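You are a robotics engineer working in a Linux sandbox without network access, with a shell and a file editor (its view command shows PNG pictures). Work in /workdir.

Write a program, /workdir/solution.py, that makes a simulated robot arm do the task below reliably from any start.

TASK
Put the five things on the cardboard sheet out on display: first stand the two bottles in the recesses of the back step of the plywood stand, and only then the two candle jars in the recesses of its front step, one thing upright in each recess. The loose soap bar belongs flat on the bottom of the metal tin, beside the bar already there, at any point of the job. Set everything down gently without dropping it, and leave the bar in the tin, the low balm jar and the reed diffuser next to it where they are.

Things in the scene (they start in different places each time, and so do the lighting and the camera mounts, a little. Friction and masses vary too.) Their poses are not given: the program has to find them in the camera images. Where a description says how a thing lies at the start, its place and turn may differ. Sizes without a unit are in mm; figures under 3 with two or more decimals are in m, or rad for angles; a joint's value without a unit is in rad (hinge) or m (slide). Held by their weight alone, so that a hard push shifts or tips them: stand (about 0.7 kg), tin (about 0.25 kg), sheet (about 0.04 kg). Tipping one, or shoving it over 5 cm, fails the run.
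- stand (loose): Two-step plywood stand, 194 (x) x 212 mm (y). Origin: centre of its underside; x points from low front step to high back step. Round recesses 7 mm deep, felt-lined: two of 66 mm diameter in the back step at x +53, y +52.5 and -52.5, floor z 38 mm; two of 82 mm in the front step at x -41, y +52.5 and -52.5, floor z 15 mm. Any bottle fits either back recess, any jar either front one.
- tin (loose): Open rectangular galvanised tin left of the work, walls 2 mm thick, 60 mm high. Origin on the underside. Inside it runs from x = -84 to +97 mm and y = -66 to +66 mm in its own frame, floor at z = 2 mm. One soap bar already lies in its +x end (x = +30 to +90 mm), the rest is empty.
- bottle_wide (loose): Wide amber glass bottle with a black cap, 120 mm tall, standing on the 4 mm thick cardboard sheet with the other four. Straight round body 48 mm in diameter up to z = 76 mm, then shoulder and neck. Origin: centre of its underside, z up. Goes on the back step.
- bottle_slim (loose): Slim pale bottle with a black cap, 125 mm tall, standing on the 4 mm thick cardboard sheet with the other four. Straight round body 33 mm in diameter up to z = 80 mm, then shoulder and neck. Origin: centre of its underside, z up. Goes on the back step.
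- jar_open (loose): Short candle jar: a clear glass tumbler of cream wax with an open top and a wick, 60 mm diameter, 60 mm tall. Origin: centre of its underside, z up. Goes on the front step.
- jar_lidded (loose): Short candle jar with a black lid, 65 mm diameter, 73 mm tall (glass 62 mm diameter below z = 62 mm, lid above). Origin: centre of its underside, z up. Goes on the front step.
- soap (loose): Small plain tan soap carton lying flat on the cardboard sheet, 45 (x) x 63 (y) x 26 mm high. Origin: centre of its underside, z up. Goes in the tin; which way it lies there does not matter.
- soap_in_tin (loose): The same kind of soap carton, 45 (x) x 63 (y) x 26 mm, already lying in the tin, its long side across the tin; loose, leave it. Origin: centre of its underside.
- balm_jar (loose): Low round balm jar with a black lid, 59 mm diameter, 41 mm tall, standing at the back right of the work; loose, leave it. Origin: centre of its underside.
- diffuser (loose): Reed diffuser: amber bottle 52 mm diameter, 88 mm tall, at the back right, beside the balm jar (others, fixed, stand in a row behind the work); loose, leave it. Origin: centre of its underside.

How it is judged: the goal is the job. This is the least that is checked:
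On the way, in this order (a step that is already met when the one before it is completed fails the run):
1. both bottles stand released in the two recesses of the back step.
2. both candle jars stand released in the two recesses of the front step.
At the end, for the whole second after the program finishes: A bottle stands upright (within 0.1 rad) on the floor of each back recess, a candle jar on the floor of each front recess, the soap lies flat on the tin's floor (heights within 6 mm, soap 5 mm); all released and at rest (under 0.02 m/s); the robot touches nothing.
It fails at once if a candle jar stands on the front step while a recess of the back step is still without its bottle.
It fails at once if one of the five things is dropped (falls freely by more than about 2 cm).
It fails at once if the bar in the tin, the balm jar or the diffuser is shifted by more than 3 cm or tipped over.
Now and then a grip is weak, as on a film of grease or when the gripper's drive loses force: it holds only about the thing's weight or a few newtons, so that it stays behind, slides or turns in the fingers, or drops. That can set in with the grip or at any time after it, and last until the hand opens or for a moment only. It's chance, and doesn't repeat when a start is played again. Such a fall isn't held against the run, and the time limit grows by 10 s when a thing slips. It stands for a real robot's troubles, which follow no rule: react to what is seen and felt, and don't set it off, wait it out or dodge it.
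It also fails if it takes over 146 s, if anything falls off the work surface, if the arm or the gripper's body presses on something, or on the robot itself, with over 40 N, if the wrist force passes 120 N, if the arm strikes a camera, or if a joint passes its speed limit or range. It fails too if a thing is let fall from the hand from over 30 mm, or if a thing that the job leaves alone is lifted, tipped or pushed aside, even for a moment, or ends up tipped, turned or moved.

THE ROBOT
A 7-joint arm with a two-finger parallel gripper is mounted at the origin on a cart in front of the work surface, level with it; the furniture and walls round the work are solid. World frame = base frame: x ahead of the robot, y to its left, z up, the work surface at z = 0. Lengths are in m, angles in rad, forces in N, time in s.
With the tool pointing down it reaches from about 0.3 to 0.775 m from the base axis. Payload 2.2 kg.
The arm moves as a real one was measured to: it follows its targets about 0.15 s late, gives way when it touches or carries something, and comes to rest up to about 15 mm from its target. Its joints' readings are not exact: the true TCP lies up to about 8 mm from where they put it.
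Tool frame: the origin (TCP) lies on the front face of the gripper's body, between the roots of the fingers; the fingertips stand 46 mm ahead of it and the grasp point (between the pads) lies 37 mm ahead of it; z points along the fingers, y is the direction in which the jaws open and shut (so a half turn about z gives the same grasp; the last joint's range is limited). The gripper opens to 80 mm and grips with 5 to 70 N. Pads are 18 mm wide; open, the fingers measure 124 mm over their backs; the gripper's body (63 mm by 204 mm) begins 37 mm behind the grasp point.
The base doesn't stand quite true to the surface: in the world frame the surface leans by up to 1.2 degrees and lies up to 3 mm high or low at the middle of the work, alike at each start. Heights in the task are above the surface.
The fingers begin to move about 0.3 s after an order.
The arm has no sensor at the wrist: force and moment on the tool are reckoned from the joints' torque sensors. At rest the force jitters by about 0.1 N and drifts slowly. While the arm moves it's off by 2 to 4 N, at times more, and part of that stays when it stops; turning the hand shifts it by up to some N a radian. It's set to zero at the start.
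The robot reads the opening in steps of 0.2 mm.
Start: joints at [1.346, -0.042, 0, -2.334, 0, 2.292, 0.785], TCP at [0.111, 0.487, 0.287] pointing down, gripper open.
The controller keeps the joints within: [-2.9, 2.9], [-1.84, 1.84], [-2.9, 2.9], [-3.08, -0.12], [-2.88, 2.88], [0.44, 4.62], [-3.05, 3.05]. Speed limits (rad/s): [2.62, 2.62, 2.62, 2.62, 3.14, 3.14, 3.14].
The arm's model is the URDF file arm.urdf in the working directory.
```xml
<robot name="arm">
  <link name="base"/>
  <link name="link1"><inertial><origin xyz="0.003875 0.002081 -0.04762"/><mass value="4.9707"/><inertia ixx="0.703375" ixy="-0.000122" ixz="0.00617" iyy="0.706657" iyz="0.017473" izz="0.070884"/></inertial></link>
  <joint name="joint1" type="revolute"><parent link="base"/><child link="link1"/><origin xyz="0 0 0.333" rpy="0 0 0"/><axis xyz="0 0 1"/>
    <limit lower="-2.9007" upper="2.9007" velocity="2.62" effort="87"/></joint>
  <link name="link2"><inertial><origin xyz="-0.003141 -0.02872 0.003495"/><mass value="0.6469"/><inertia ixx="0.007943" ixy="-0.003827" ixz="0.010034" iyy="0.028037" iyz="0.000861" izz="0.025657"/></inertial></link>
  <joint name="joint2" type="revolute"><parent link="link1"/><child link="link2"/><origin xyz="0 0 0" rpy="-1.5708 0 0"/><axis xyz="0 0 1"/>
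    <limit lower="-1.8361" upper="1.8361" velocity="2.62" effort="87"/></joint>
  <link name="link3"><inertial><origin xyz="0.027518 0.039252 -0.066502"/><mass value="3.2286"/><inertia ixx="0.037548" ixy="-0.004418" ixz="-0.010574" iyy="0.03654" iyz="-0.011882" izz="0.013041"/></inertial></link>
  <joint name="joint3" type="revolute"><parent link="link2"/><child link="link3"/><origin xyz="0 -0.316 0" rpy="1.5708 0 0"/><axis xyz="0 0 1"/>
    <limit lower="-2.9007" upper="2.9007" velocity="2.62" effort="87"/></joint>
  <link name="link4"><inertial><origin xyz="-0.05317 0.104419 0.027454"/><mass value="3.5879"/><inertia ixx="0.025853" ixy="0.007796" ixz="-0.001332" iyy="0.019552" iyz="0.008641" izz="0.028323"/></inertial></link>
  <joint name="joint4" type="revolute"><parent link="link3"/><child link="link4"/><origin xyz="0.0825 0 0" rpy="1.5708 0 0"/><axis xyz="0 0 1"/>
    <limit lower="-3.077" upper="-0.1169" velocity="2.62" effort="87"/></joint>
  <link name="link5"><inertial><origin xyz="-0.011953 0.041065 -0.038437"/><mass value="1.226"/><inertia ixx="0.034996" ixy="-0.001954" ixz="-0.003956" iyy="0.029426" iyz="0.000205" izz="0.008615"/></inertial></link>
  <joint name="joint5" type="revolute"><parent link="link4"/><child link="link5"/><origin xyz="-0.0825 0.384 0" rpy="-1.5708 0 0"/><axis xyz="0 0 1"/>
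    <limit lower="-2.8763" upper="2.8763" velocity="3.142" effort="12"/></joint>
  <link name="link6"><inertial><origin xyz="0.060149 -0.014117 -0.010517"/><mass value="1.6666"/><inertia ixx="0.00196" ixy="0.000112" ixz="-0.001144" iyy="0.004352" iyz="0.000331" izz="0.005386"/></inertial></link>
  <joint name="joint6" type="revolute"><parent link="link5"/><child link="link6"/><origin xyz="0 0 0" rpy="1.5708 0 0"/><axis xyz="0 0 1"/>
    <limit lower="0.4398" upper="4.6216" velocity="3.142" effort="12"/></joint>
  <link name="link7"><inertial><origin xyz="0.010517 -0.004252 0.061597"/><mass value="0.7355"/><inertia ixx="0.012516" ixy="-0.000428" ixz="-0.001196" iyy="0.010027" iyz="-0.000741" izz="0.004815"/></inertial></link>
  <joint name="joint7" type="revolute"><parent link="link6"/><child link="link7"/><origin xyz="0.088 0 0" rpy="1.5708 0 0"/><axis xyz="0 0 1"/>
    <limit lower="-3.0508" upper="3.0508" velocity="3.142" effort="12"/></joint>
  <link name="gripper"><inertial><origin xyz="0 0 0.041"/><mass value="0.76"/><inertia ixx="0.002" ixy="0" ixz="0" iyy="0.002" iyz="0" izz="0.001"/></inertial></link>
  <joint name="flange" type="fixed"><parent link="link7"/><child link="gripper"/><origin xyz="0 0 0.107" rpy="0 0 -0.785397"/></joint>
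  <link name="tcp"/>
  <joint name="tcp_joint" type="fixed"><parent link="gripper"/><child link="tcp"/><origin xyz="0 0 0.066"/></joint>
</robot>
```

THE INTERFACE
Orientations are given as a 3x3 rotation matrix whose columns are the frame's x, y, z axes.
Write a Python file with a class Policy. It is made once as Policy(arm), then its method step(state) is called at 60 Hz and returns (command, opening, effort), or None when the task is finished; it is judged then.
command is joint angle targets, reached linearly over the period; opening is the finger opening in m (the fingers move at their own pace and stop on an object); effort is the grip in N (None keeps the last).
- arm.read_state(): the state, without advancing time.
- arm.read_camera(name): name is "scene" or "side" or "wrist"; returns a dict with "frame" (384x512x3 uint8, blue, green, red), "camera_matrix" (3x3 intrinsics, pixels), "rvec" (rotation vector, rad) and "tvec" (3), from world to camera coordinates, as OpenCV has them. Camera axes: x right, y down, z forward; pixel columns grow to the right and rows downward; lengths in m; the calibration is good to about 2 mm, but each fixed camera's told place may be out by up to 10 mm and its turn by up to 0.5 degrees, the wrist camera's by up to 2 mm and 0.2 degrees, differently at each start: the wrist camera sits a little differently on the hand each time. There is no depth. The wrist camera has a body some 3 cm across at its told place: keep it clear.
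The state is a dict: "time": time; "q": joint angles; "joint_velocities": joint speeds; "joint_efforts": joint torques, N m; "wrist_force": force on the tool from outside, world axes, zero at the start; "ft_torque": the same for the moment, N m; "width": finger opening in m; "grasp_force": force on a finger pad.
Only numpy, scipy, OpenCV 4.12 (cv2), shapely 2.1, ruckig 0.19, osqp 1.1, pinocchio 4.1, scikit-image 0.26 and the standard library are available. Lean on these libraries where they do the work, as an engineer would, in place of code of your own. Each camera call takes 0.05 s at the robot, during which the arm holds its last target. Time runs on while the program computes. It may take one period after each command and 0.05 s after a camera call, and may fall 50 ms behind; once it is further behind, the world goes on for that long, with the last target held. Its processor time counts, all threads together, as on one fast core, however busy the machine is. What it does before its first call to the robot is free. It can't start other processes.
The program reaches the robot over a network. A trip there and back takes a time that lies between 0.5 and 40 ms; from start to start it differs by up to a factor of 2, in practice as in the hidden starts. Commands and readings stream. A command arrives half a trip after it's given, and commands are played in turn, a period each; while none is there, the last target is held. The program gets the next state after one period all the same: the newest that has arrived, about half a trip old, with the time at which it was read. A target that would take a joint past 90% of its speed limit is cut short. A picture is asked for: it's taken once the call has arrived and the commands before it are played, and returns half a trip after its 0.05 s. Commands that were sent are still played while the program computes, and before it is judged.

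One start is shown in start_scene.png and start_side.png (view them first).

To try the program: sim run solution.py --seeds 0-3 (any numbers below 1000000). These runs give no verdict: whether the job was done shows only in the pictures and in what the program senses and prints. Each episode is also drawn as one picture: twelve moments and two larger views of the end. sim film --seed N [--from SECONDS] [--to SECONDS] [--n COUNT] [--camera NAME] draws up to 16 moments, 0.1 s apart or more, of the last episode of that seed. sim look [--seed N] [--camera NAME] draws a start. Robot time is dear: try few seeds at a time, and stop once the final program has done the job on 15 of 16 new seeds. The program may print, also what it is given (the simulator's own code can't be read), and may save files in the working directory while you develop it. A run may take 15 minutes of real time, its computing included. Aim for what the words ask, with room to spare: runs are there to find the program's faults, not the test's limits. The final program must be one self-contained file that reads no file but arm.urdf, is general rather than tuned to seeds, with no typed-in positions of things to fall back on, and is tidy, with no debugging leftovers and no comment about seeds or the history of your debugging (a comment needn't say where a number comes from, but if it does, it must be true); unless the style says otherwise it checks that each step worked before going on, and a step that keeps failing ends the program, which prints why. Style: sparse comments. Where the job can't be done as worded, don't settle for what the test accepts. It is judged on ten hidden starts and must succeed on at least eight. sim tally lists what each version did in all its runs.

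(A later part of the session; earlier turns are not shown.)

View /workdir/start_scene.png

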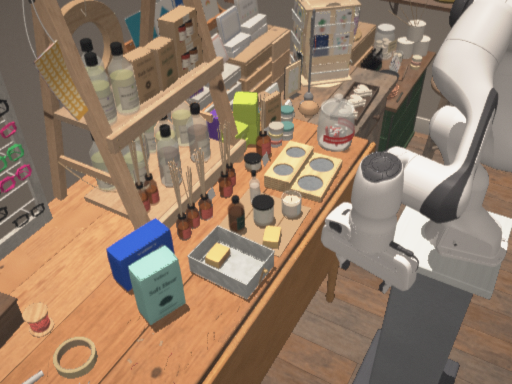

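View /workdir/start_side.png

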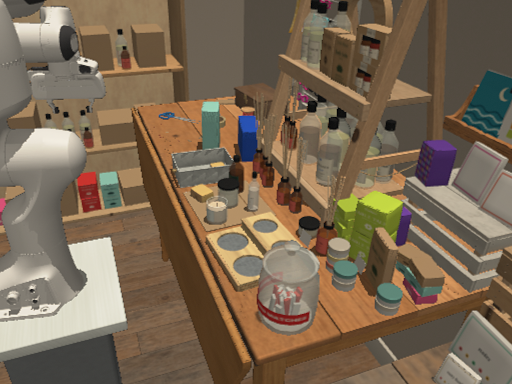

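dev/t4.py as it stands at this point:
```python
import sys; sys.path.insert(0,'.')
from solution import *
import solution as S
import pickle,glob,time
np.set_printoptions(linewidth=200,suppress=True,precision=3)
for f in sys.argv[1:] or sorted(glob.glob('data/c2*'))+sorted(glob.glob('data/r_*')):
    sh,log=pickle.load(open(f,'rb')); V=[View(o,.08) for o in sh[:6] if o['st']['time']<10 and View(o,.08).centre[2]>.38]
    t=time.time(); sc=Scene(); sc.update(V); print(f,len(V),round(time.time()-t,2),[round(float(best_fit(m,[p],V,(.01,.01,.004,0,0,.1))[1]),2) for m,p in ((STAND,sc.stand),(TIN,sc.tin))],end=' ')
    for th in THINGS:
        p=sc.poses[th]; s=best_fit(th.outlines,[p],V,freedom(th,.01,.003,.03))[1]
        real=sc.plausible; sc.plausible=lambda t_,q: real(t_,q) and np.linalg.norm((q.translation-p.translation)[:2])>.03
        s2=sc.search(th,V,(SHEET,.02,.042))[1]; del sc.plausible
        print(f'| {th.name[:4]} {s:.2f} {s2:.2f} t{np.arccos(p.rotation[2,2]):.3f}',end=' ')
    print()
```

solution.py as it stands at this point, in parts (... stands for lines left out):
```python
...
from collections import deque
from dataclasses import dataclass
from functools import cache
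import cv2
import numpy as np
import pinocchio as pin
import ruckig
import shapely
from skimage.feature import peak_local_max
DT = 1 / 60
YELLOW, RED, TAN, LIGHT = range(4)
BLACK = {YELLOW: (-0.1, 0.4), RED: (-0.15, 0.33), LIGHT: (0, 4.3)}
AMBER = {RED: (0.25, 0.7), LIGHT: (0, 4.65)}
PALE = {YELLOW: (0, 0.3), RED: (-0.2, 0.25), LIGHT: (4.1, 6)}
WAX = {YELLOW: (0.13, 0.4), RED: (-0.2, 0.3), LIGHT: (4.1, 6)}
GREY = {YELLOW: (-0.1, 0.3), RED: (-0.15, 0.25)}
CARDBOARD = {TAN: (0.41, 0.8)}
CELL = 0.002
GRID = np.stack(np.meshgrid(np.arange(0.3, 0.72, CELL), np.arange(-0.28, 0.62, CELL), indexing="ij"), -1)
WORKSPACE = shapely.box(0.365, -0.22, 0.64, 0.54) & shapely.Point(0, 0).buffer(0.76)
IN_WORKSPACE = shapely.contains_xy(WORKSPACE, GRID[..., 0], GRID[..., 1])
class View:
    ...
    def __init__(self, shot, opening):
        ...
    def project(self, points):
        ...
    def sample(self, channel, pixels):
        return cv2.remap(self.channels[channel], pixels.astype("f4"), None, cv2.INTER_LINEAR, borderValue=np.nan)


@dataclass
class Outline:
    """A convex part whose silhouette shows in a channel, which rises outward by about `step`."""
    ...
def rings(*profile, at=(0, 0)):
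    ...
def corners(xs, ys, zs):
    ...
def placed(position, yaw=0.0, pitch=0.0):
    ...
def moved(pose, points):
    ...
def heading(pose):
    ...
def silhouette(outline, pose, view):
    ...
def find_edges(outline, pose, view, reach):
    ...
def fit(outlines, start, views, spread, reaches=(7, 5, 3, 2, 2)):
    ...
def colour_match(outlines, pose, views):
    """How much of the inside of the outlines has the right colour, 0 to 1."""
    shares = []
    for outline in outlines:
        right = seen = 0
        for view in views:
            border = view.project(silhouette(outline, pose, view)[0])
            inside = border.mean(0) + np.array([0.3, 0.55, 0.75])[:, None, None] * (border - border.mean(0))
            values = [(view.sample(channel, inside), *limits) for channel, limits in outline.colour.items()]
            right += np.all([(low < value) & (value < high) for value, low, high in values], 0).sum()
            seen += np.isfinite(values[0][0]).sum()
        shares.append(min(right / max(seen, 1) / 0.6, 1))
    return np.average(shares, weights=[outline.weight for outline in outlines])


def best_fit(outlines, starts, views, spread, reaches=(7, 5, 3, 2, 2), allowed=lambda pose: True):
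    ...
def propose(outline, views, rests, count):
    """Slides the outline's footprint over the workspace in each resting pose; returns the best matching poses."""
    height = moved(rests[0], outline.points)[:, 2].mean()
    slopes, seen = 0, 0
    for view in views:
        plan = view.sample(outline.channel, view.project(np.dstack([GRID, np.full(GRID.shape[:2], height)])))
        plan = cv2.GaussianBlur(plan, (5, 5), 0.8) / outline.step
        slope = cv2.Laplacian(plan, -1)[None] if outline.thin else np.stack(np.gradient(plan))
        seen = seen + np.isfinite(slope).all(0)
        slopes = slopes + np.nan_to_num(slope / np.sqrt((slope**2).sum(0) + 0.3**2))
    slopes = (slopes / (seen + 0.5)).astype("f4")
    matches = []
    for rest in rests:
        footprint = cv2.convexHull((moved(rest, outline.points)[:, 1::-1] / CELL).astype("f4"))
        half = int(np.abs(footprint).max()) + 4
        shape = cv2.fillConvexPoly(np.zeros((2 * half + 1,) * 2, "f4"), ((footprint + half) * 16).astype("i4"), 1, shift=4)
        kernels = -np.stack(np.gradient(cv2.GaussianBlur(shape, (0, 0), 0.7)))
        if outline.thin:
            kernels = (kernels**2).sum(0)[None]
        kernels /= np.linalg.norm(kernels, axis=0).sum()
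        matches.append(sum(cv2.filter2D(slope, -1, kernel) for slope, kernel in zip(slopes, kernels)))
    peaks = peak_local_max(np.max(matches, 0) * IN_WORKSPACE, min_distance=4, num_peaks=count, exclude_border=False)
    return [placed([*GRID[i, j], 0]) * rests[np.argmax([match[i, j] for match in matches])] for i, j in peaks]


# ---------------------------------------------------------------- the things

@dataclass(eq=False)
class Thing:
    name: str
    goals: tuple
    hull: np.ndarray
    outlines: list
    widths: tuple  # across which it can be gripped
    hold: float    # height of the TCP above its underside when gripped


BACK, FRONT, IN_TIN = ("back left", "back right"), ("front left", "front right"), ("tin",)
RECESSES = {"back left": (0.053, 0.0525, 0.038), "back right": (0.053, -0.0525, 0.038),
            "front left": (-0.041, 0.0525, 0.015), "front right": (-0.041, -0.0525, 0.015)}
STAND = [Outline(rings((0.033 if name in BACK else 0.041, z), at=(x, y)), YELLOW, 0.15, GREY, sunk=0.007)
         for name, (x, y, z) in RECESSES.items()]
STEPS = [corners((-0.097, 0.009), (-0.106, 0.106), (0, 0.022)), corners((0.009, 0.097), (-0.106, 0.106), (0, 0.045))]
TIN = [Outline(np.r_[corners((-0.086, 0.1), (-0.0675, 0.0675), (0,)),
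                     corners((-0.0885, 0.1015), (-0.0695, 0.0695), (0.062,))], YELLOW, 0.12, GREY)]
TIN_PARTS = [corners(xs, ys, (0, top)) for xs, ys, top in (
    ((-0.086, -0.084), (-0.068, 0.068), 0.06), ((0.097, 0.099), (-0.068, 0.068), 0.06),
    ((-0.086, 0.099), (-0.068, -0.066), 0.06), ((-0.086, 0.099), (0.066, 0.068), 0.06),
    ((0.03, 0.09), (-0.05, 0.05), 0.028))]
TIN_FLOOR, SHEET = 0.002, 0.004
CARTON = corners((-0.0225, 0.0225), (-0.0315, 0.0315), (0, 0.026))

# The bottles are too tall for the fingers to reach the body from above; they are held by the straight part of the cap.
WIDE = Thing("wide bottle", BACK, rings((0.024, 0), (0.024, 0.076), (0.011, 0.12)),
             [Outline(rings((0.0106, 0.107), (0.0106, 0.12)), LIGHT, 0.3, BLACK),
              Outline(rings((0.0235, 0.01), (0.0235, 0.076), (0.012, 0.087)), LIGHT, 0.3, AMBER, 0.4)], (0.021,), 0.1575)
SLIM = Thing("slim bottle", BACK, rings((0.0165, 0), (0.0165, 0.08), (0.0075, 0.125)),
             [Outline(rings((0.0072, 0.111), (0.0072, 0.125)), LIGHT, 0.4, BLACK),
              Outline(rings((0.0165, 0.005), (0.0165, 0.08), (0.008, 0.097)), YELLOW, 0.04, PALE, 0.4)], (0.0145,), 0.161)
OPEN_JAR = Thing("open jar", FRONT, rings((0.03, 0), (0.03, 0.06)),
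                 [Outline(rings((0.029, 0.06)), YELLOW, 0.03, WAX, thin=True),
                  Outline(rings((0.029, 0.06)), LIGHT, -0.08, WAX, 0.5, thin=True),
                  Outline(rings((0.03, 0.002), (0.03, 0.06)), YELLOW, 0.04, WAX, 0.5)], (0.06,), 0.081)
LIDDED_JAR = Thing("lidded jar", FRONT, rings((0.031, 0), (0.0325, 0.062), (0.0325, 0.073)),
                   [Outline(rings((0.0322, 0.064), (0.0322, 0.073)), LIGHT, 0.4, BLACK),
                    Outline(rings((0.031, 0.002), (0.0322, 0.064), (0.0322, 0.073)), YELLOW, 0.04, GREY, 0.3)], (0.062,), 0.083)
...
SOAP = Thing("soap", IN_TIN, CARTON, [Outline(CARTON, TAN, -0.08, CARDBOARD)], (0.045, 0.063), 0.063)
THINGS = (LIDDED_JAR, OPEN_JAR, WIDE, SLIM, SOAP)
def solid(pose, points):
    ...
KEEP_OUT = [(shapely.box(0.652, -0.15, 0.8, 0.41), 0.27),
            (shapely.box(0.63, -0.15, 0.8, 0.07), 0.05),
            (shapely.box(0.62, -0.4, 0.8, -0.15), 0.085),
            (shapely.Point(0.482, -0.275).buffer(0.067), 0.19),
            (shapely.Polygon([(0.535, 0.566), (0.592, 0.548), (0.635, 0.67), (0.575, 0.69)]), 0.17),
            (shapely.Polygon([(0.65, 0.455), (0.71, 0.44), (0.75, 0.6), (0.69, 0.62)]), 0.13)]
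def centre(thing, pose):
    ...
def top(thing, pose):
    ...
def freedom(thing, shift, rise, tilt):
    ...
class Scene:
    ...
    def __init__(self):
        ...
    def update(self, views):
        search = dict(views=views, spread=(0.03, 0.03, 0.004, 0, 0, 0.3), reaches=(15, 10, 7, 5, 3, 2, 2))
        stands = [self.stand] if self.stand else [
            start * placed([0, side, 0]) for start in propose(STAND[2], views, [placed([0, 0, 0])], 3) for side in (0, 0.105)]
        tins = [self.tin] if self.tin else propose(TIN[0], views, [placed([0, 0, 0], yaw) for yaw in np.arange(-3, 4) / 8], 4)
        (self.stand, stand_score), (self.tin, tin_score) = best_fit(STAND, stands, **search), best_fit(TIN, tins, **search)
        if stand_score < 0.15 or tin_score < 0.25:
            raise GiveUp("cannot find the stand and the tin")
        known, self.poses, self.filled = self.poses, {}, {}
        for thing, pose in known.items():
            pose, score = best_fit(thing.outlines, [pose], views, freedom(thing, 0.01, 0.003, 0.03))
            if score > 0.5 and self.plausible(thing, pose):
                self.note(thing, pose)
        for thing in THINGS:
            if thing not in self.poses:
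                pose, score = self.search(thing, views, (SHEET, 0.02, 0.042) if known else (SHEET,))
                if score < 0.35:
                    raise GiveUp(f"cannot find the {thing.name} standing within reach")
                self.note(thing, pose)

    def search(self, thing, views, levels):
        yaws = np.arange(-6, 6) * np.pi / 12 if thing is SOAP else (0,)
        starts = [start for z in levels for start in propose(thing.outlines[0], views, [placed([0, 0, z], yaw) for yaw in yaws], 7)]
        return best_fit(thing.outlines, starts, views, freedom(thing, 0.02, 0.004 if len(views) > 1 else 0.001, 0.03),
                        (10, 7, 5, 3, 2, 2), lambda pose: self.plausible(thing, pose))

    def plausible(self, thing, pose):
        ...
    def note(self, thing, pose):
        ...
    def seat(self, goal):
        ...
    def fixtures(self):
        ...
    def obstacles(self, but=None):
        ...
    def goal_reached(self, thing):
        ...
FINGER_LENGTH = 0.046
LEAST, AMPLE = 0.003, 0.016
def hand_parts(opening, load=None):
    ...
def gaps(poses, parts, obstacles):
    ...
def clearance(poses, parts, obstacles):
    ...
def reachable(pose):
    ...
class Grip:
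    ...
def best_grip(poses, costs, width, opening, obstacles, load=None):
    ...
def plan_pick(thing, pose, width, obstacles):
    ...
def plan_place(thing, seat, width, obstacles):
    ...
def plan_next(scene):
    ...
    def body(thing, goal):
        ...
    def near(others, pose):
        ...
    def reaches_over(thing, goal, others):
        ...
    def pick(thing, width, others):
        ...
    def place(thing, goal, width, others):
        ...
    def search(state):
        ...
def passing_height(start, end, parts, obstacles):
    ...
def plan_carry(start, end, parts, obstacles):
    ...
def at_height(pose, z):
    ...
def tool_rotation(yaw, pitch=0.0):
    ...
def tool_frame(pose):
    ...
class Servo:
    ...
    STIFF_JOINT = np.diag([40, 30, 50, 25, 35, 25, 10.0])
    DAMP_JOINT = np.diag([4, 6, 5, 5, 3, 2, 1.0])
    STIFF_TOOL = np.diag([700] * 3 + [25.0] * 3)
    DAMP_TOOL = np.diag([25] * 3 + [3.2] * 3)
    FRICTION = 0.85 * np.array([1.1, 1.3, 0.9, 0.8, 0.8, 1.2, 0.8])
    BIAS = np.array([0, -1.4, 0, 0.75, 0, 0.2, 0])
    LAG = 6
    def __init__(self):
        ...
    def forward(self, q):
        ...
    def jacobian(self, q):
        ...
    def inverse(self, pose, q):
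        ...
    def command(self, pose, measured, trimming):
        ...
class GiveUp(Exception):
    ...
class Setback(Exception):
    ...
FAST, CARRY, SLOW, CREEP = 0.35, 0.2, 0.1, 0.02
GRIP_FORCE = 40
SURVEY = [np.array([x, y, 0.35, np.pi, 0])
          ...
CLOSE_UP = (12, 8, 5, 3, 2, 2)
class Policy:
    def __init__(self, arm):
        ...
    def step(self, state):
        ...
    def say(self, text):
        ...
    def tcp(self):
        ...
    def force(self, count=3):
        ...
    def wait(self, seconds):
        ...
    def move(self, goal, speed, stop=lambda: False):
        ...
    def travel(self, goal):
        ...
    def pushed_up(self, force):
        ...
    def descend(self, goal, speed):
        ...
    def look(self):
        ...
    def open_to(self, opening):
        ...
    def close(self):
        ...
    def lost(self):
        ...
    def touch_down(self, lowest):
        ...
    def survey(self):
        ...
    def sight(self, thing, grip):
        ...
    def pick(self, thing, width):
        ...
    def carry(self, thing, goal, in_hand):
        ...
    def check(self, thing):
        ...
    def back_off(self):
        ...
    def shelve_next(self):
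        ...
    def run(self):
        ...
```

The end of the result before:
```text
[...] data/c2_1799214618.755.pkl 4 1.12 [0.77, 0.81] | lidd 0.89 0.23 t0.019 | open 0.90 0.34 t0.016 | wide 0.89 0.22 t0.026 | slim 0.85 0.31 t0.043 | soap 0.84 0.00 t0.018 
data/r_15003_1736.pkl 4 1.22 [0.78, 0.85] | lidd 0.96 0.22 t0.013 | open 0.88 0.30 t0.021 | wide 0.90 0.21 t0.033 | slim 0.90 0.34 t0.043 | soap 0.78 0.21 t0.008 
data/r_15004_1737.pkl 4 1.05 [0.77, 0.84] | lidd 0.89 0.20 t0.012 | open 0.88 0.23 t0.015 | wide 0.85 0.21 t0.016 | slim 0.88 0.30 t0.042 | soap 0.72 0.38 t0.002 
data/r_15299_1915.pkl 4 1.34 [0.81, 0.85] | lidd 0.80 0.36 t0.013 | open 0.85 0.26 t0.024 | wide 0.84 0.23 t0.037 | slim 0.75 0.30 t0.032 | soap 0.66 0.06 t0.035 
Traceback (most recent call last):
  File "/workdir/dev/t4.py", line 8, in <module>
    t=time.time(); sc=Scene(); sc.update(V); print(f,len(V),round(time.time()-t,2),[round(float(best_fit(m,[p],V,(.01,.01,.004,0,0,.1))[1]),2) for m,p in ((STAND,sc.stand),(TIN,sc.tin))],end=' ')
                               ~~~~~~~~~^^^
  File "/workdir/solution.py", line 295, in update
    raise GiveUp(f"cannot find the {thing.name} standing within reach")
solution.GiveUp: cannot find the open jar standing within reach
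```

```bash
cd /workdir; python3 -c "
import sys; sys.path.insert(0,'.')
from solution import *
import pickle
sh,log=pickle.load(open('data/r_15299_1916.pkl','rb')); V=[View(o,.08) for o in sh[:4]]
th=OPEN_JAR
print([p.translation.round(3) for p in propose(th.outlines[0],V,[placed([0,0,.004])],7)])
for o in th.outlines:
  p,s=fit([o],placed([.441,.266,.001]),V,(.01,.01,.003,0,0,0)); print(p.translation,s,colour_match([o],p,V))
J=lambda x,a,b: cv2.applyColorMap(np.clip((np.nan_to_num(x)-a)/(b-a)*255,0,255).astype('u1'),cv2.COLORMAP_TURBO)
rows=[]
for i in (0,1,2):
  v=V[i]; u=v.project(np.array([.441,.266,.05])).astype(int); c=lambda x:cv2.resize(x[u[1]-55:u[1]+55,u[0]-55:u[0]+55],None,fx=4,fy=4)
  rows.append(np.hstack([c(sh[i]['frame']),c(J(v.channels[0],0,.6)),c(J(v.channels[1],-.1,.5)),c(J(v.channels[3],4,5.6))]))
cv2.imwrite('/tmp/z.png',np.vstack(rows))
"
```

View /tmp/z.png

```text
[array([0.57 , 0.14 , 0.004]), array([ 0.544, -0.104,  0.004]), array([ 0.448, -0.092,  0.004]), array([0.458, 0.02 , 0.004]), array([ 0.634, -0.208,  0.004]), array([0.558, 0.426, 0.004]), array([0.554, 0.004, 0.004])]
[0.44094333 0.26642794 0.00047902] 0.7312952757535891 1.0
[ 4.40961787e-01  2.66437479e-01 -3.03344488e-04] 0.7157161985014047 1.0
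[0.44150877 0.26621363 0.00107661] 0.709638394588656 1.0
```

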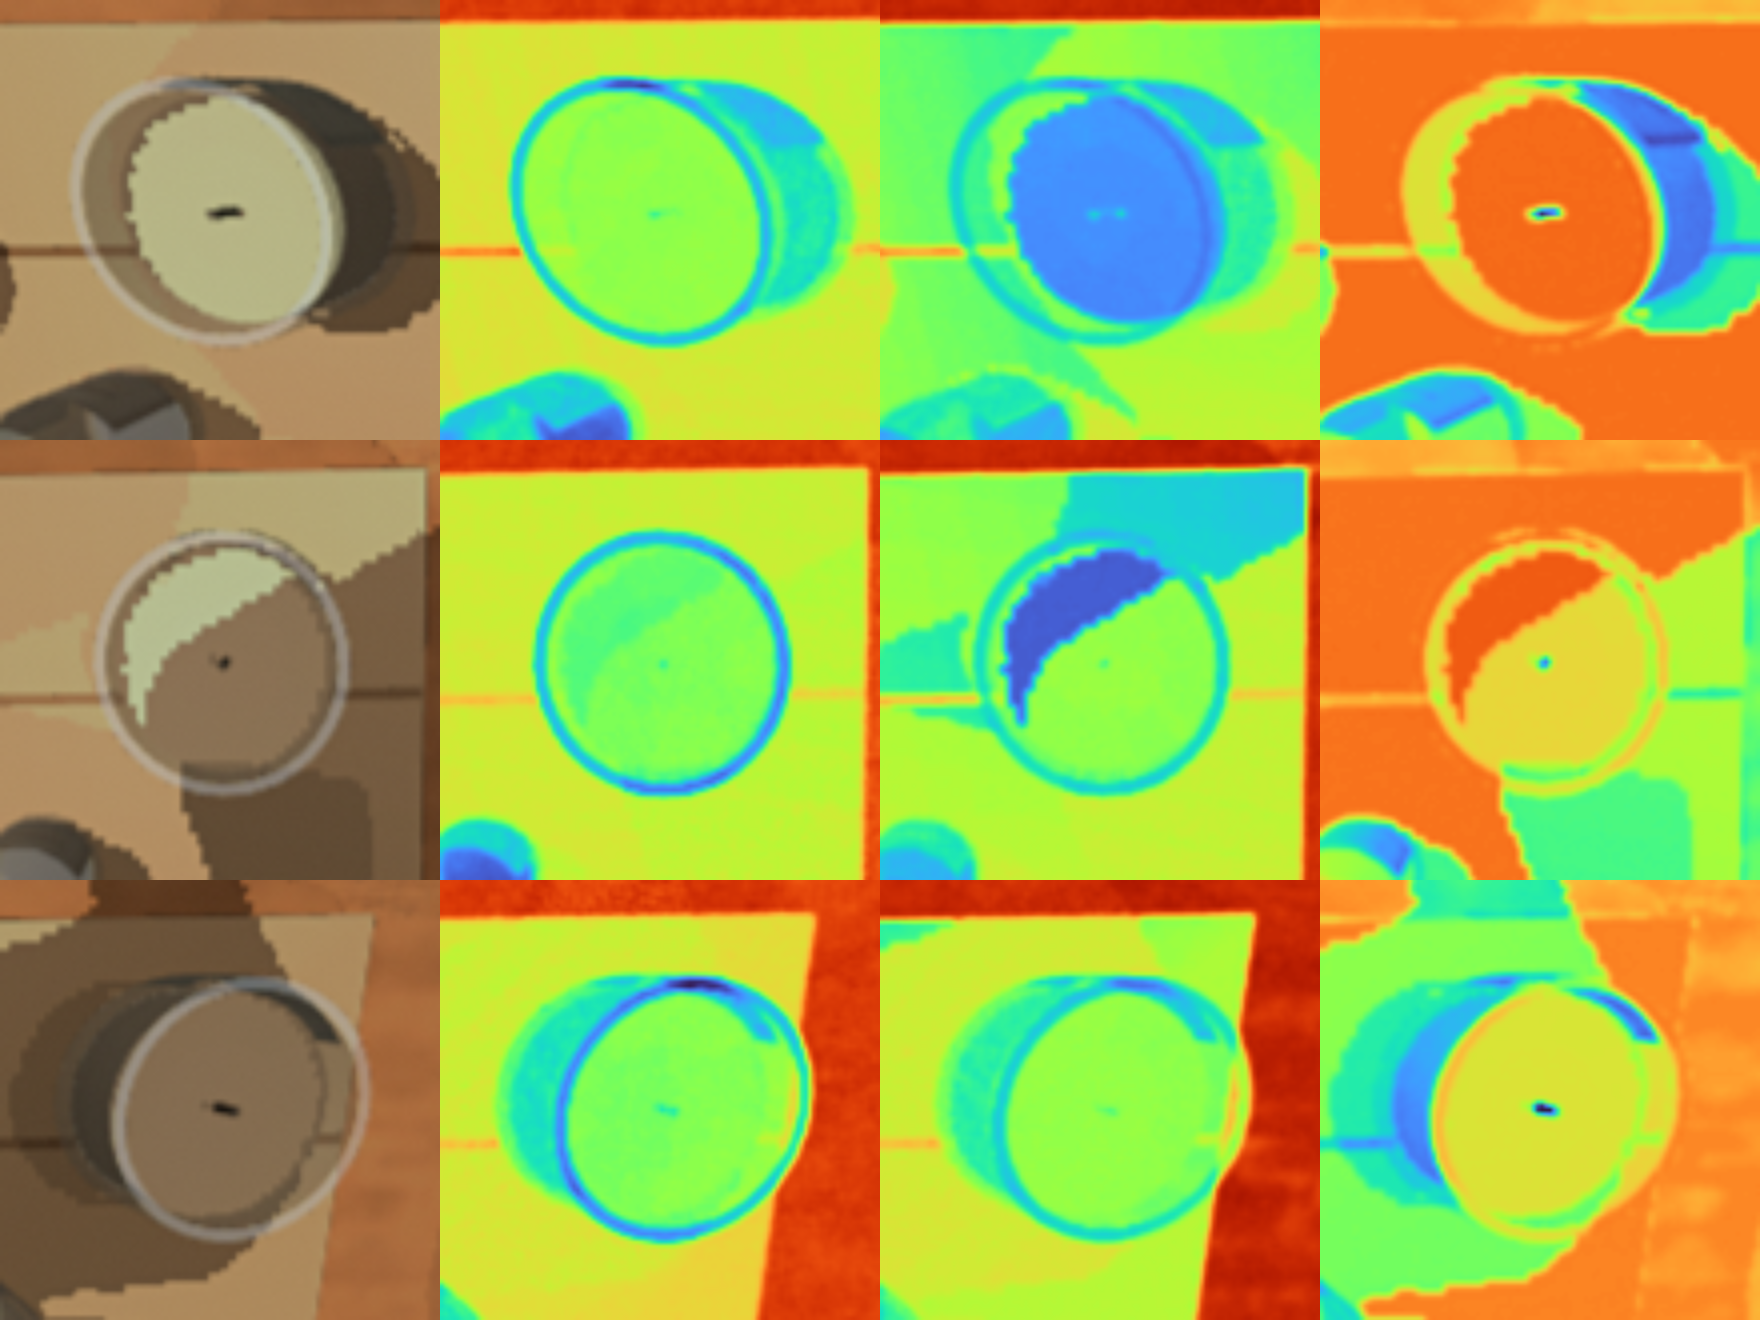

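```bash
cd /workdir; python3 - <<'E'
s=open('solution.py').read()
def rep(a,b):
    global s
    assert s.count(a)==1,(a,s.count(a)); s=s.replace(a,b)
def cut(a,b,new):
    global s
    i=s.index(a); j=s.index(b,i) if b else len(s); s=s[:i]+new+s[j:]
rep('''borderValue=np.nan)
''','''borderValue=np.nan)

    def has(self, colour, pixels):
        values = [(self.sample(channel, pixels), *limits) for channel, limits in colour.items()]
        return np.all([(low < value) & (value < high) for value, low, high in values], 0)
''')
cut("            values = [(view.sample(channel, inside)","        shares.append",'''            right += view.has(outline.colour, inside).sum()
            seen += np.isfinite(view.sample(LIGHT, inside)).sum()
''')
cut("    slopes, seen = 0, 0","    matches = []",'''    slopes = coloured = seen = 0
    for view in views:
        pixels = view.project(np.dstack([GRID, np.full(GRID.shape[:2], height)]))
        plan = cv2.GaussianBlur(view.sample(outline.channel, pixels), (5, 5), 0.8) / outline.step
        slope = np.maximum(cv2.Laplacian(plan, -1), 0)[None] if outline.thin else np.stack(np.gradient(plan))
        seen = seen + np.isfinite(slope).all(0)
        slopes = slopes + np.nan_to_num(slope / np.sqrt((slope**2).sum(0) + 0.3**2))
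        coloured = coloured + view.has(outline.colour, pixels)
    slopes, coloured = (slopes / (seen + 0.5)).astype("f4"), (coloured / (seen + 0.5)).astype("f4")
''')
rep("(moved(rest, outline.points)[:, 1::-1] / CELL).astype","(moved(rest, outline.points)[:, 1::-1] / CELL * 0.98).astype")
rep('''        matches.append(sum(cv2.filter2D(slope, -1, kernel) for slope, kernel in zip(slopes, kernels)))
''','''        edges = sum(cv2.filter2D(slope, -1, kernel) for slope, kernel in zip(slopes, kernels))
        matches.append(edges * np.minimum(0.1 + cv2.filter2D(coloured, -1, shape / shape.sum()), 0.8))
''')
rep("(SHEET, 0.02, 0.042) if known else (SHEET,))","LEVELS if known else LEVELS[:2])")
rep("TIN_FLOOR, SHEET = 0.002, 0.004","TIN_FLOOR = 0.002\nLEVELS = (0.0, 0.007, 0.02, 0.042)  # the low and high end of the leaning table, and the two steps")
rep("for yaw in yaws], 7)]","for yaw in yaws], 5)]")
open('solution.py','w').write(s)
E
sed -i 's/(SHEET,.02,.042)/LEVELS/' dev/t4.py; python3 dev/t4.py
```

```text
data/c2_1799214586.167.pkl 4 1.8 [0.81, 0.75] | lidd 0.84 0.19 t0.013 | open 0.78 0.28 t0.017 | wide 0.73 0.21 t0.029 | slim 0.67 0.38 t0.024 | soap 0.63 0.06 t0.010 
data/c2_1799214586.566.pkl 4 1.87 [0.78, 0.87] | lidd 0.94 0.22 t0.005 | open 0.88 0.33 t0.013 | wide 0.86 0.20 t0.030 | slim 0.90 0.25 t0.038 | soap 0.78 0.20 t0.008 
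data/c2_1799214587.962.pkl 4 1.79 [0.76, 0.85] | lidd 0.90 0.20 t0.018 | open 0.96 0.28 t0.013 | wide 0.85 0.31 t0.029 | slim 0.86 0.32 t0.044 | soap 0.70 0.11 t0.010 
data/c2_1799214588.331.pkl 4 1.98 [0.79, 0.78] | lidd 0.72 0.21 t0.012 | open 0.78 0.32 t0.018 | wide 0.65 0.20 t0.036 | slim 0.61 0.36 t0.013 | soap 0.59 0.13 t0.004 
data/c2_1799214618.755.pkl 4 1.75 [0.77, 0.81] | lidd 0.89 0.30 t0.020 | open 0.90 0.34 t0.016 | wide 0.90 0.22 t0.029 | slim 0.85 0.31 t0.043 | soap 0.83 0.03 t0.016 
data/r_15003_1736.pkl 4 2.26 [0.78, 0.85] | lidd 0.96 0.20 t0.014 | open 0.88 0.31 t0.021 | wide 0.90 0.21 t0.032 | slim 0.90 0.35 t0.044 | soap 0.78 0.25 t0.009 
data/r_15004_1737.pkl 4 1.82 [0.77, 0.84] | lidd 0.89 0.20 t0.012 | open 0.88 0.30 t0.015 | wide 0.85 0.21 t0.017 | slim 0.88 0.31 t0.042 | soap 0.72 0.32 t0.002 
data/r_15299_1915.pkl 4 1.77 [0.81, 0.85] | lidd 0.80 0.36 t0.014 | open 0.85 0.29 t0.023 | wide 0.84 0.41 t0.037 | slim 0.75 0.29 t0.031 | soap 0.67 0.19 t0.039 
data/r_15299_1916.pkl 4 1.96 [0.78, 0.82] | lidd 0.83 0.20 t0.014 | open 0.72 0.29 t0.014 | wide 0.70 0.24 t0.025 | slim 0.73 0.37 t0.037 | soap 0.59 0.17 t0.006 
data/r_15338_1951.pkl 4 1.91 [0.83, 0.85] | lidd 0.77 0.17 t0.011 | open 0.81 0.30 t0.013 | wide 0.86 0.23 t0.038 | slim 0.74 0.31 t0.027 | soap 0.81 0.22 t0.011 
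data/r_15388_1966.pkl 4 1.75 [0.78, 0.88] | lidd 0.92 0.27 t0.013 | open 0.94 0.29 t0.019 | wide 0.92 0.28 t0.015 | slim 0.88 0.30 t0.037 | soap 0.88 0.23 t0.022 
data/r_15610_2076.pkl 6 3.29 [0.75, 0.88] | lidd 0.94 0.35 t0.018 | open 0.88 0.27 t0.021 | wide 0.87 0.13 t0.018 | slim 0.87 0.19 t0.041 | soap 0.72 0.11 t0.008 
data/r_15685_2097.pkl 6 3.63 [0.78, 0.85] | lidd 0.81 0.17 t0.016 | open 0.72 0.26 t0.010 | wide 0.69 0.25 t0.027 | slim 0.74 0.25 t0.045 | soap 0.65 0.13 t0.016
```

```bash
cd /workdir; sed -i 's/if score < 0.35:/if score < (0.45 if known else 0.3):/' solution.py
cat > dev/t7.py <<'E'
import sys; sys.path.insert(0,'.')
from solution import *
import time
from multiprocessing import Pool
np.set_printoptions(linewidth=200,suppress=True,precision=3)
def trial(k):
    r=np.random.default_rng(k); U=r.uniform
    z=lambda x,y:.002+.012*(x-.5)-.012*y
    P=lambda x,y,h,a=0:placed([x,y,z(x,y)+h],a)
    sc=Scene(); swap=k%2
    while 1:
        ys,yd=(U(.195,.26),U(-.075,-.01)) if swap else (U(-.06,-.01),U(.205,.24))
        if abs(ys-yd)>.235: break
    sc.stand=P(U(.495,.52),yd,0,U(-.12,.12)); sc.tin=P(U(.485,.54),U(.43,.458),0,U(-.17,.1))
    sh=P(U(.495,.508),ys,.004,U(-.08,.08))
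    for th,s in zip(THINGS,r.permutation([(0,0),(.062,.064),(.062,-.064),(-.062,.064),(-.062,-.064)])):
        sc.poses[th]=placed(sh.act(np.r_[s+U(-.004,.004,2),0]),U(-.35,.35))
    a=U(0,7); out=[];tt=0
    for i in range(5):
        if SOAP not in sc.filled and i:
            new=placed([.007*np.cos(a),.007*np.sin(a),0])*sc.poses[SOAP]
            if not any(ar.intersects(solid(new,CARTON)[0]) for ar,_ in sc.obstacles(SOAP)): sc.poses[SOAP]=new
        t=time.time(); th,goal,g,p=plan_next(sc); ih=tool_frame(g.pose).actInv(sc.poses[th])
        rt=plan_carry(g.pose,p.pose,hand_parts(g.width,moved(ih,th.hull)),sc.obstacles(th)); tt+=time.time()-t
        out.append((th.name,round(g.room*1000),round(p.room*1000),round((rt[0][2]-g.pose[2])*1000),g.pose.round(2).tolist(),g.width)); sc.poses[th]=sc.seat(goal); sc.filled[th]=goal
    return k,out,tt
if __name__=='__main__':
  with Pool(4) as p: R=p.map(trial,range(200))
  for th in THINGS:
    A=np.array([o[1:4] for k,out,t in R for o in out if o[0]==th.name]); print(th.name,*[np.percentile(A[:,i],[0,2,10,50,90]) for i in range(3)])
  print(np.bincount([[o[0] for o in out].index('soap') for k,out,t in R]),np.mean([t for *_,t in R]))
  for k,out,t in R:
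    if min(min(o[1:3]) for o in out)<6: print(k,[(i,o) for i,o in enumerate(out) if min(o[1:3])<6])
E
time python3 dev/t7.py
```

```text
lidded jar [ 0.   13.88 17.   33.   66.  ] [13. 14. 16. 18. 21.] [29.  30.  30.  36.  75.8]
open jar [ 1.   8.  14.  24.  59.1] [10. 12. 14. 15. 22.] [29. 30. 30. 41. 92.]
wide bottle [ 20.    20.98  27.    37.   115.  ] [19.  21.  25.  32.5 45. ] [52. 53. 53. 60. 88.]
slim bottle [ 17.    20.98  28.    38.   126.  ] [19. 20. 25. 34. 46.] [52. 53. 53. 59. 88.]
soap [ 0.   3.  11.9 22.  59.1] [ 8.  8.  8. 15. 15.] [ 65.  65.  68.  77. 108.]
[ 0 32 23 98 47] 1.4163116431236267
1 [(1, ('soap', 4, 8, 75, [0.57, 0.17, 0.07, 3.3, 0.0], 0.063))]
31 [(2, ('open jar', 1, 14, 92, [0.55, 0.32, 0.08, 3.01, 0.0], 0.06))]
85 [(3, ('soap', 4, 8, 68, [0.58, 0.13, 0.07, 3.38, 0.0], 0.063))]
119 [(1, ('soap', 3, 15, 69, [0.54, 0.32, 0.07, 1.53, 0.0], 0.045))]
133 [(2, ('lidded jar', 0, 18, 75, [0.57, 0.32, 0.09, 3.14, 0.0], 0.062))]
135 [(2, ('soap', 3, 15, 68, [0.54, 0.32, 0.07, 1.67, 0.0], 0.045))]
141 [(3, ('soap', 0, 8, 69, [0.58, 0.31, 0.07, 2.89, 0.0], 0.063))]
147 [(3, ('lidded jar', 0, 16, 41, [0.56, 0.32, 0.09, 3.14, 0.0], 0.062))]
154 [(3, ('soap', 4, 8, 103, [0.58, 0.05, 0.07, 3.13, 0.0], 0.063))]
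179 [(1, ('soap', 0, 8, 69, [0.57, 0.31, 0.07, 2.88, 0.0], 0.063))]
191 [(3, ('soap', 0, 8, 69, [0.59, 0.33, 0.07, 3.39, 0.0], 0.063))]

real	1m14.485s
user	4m40.304s
sys	0m0.228s
```

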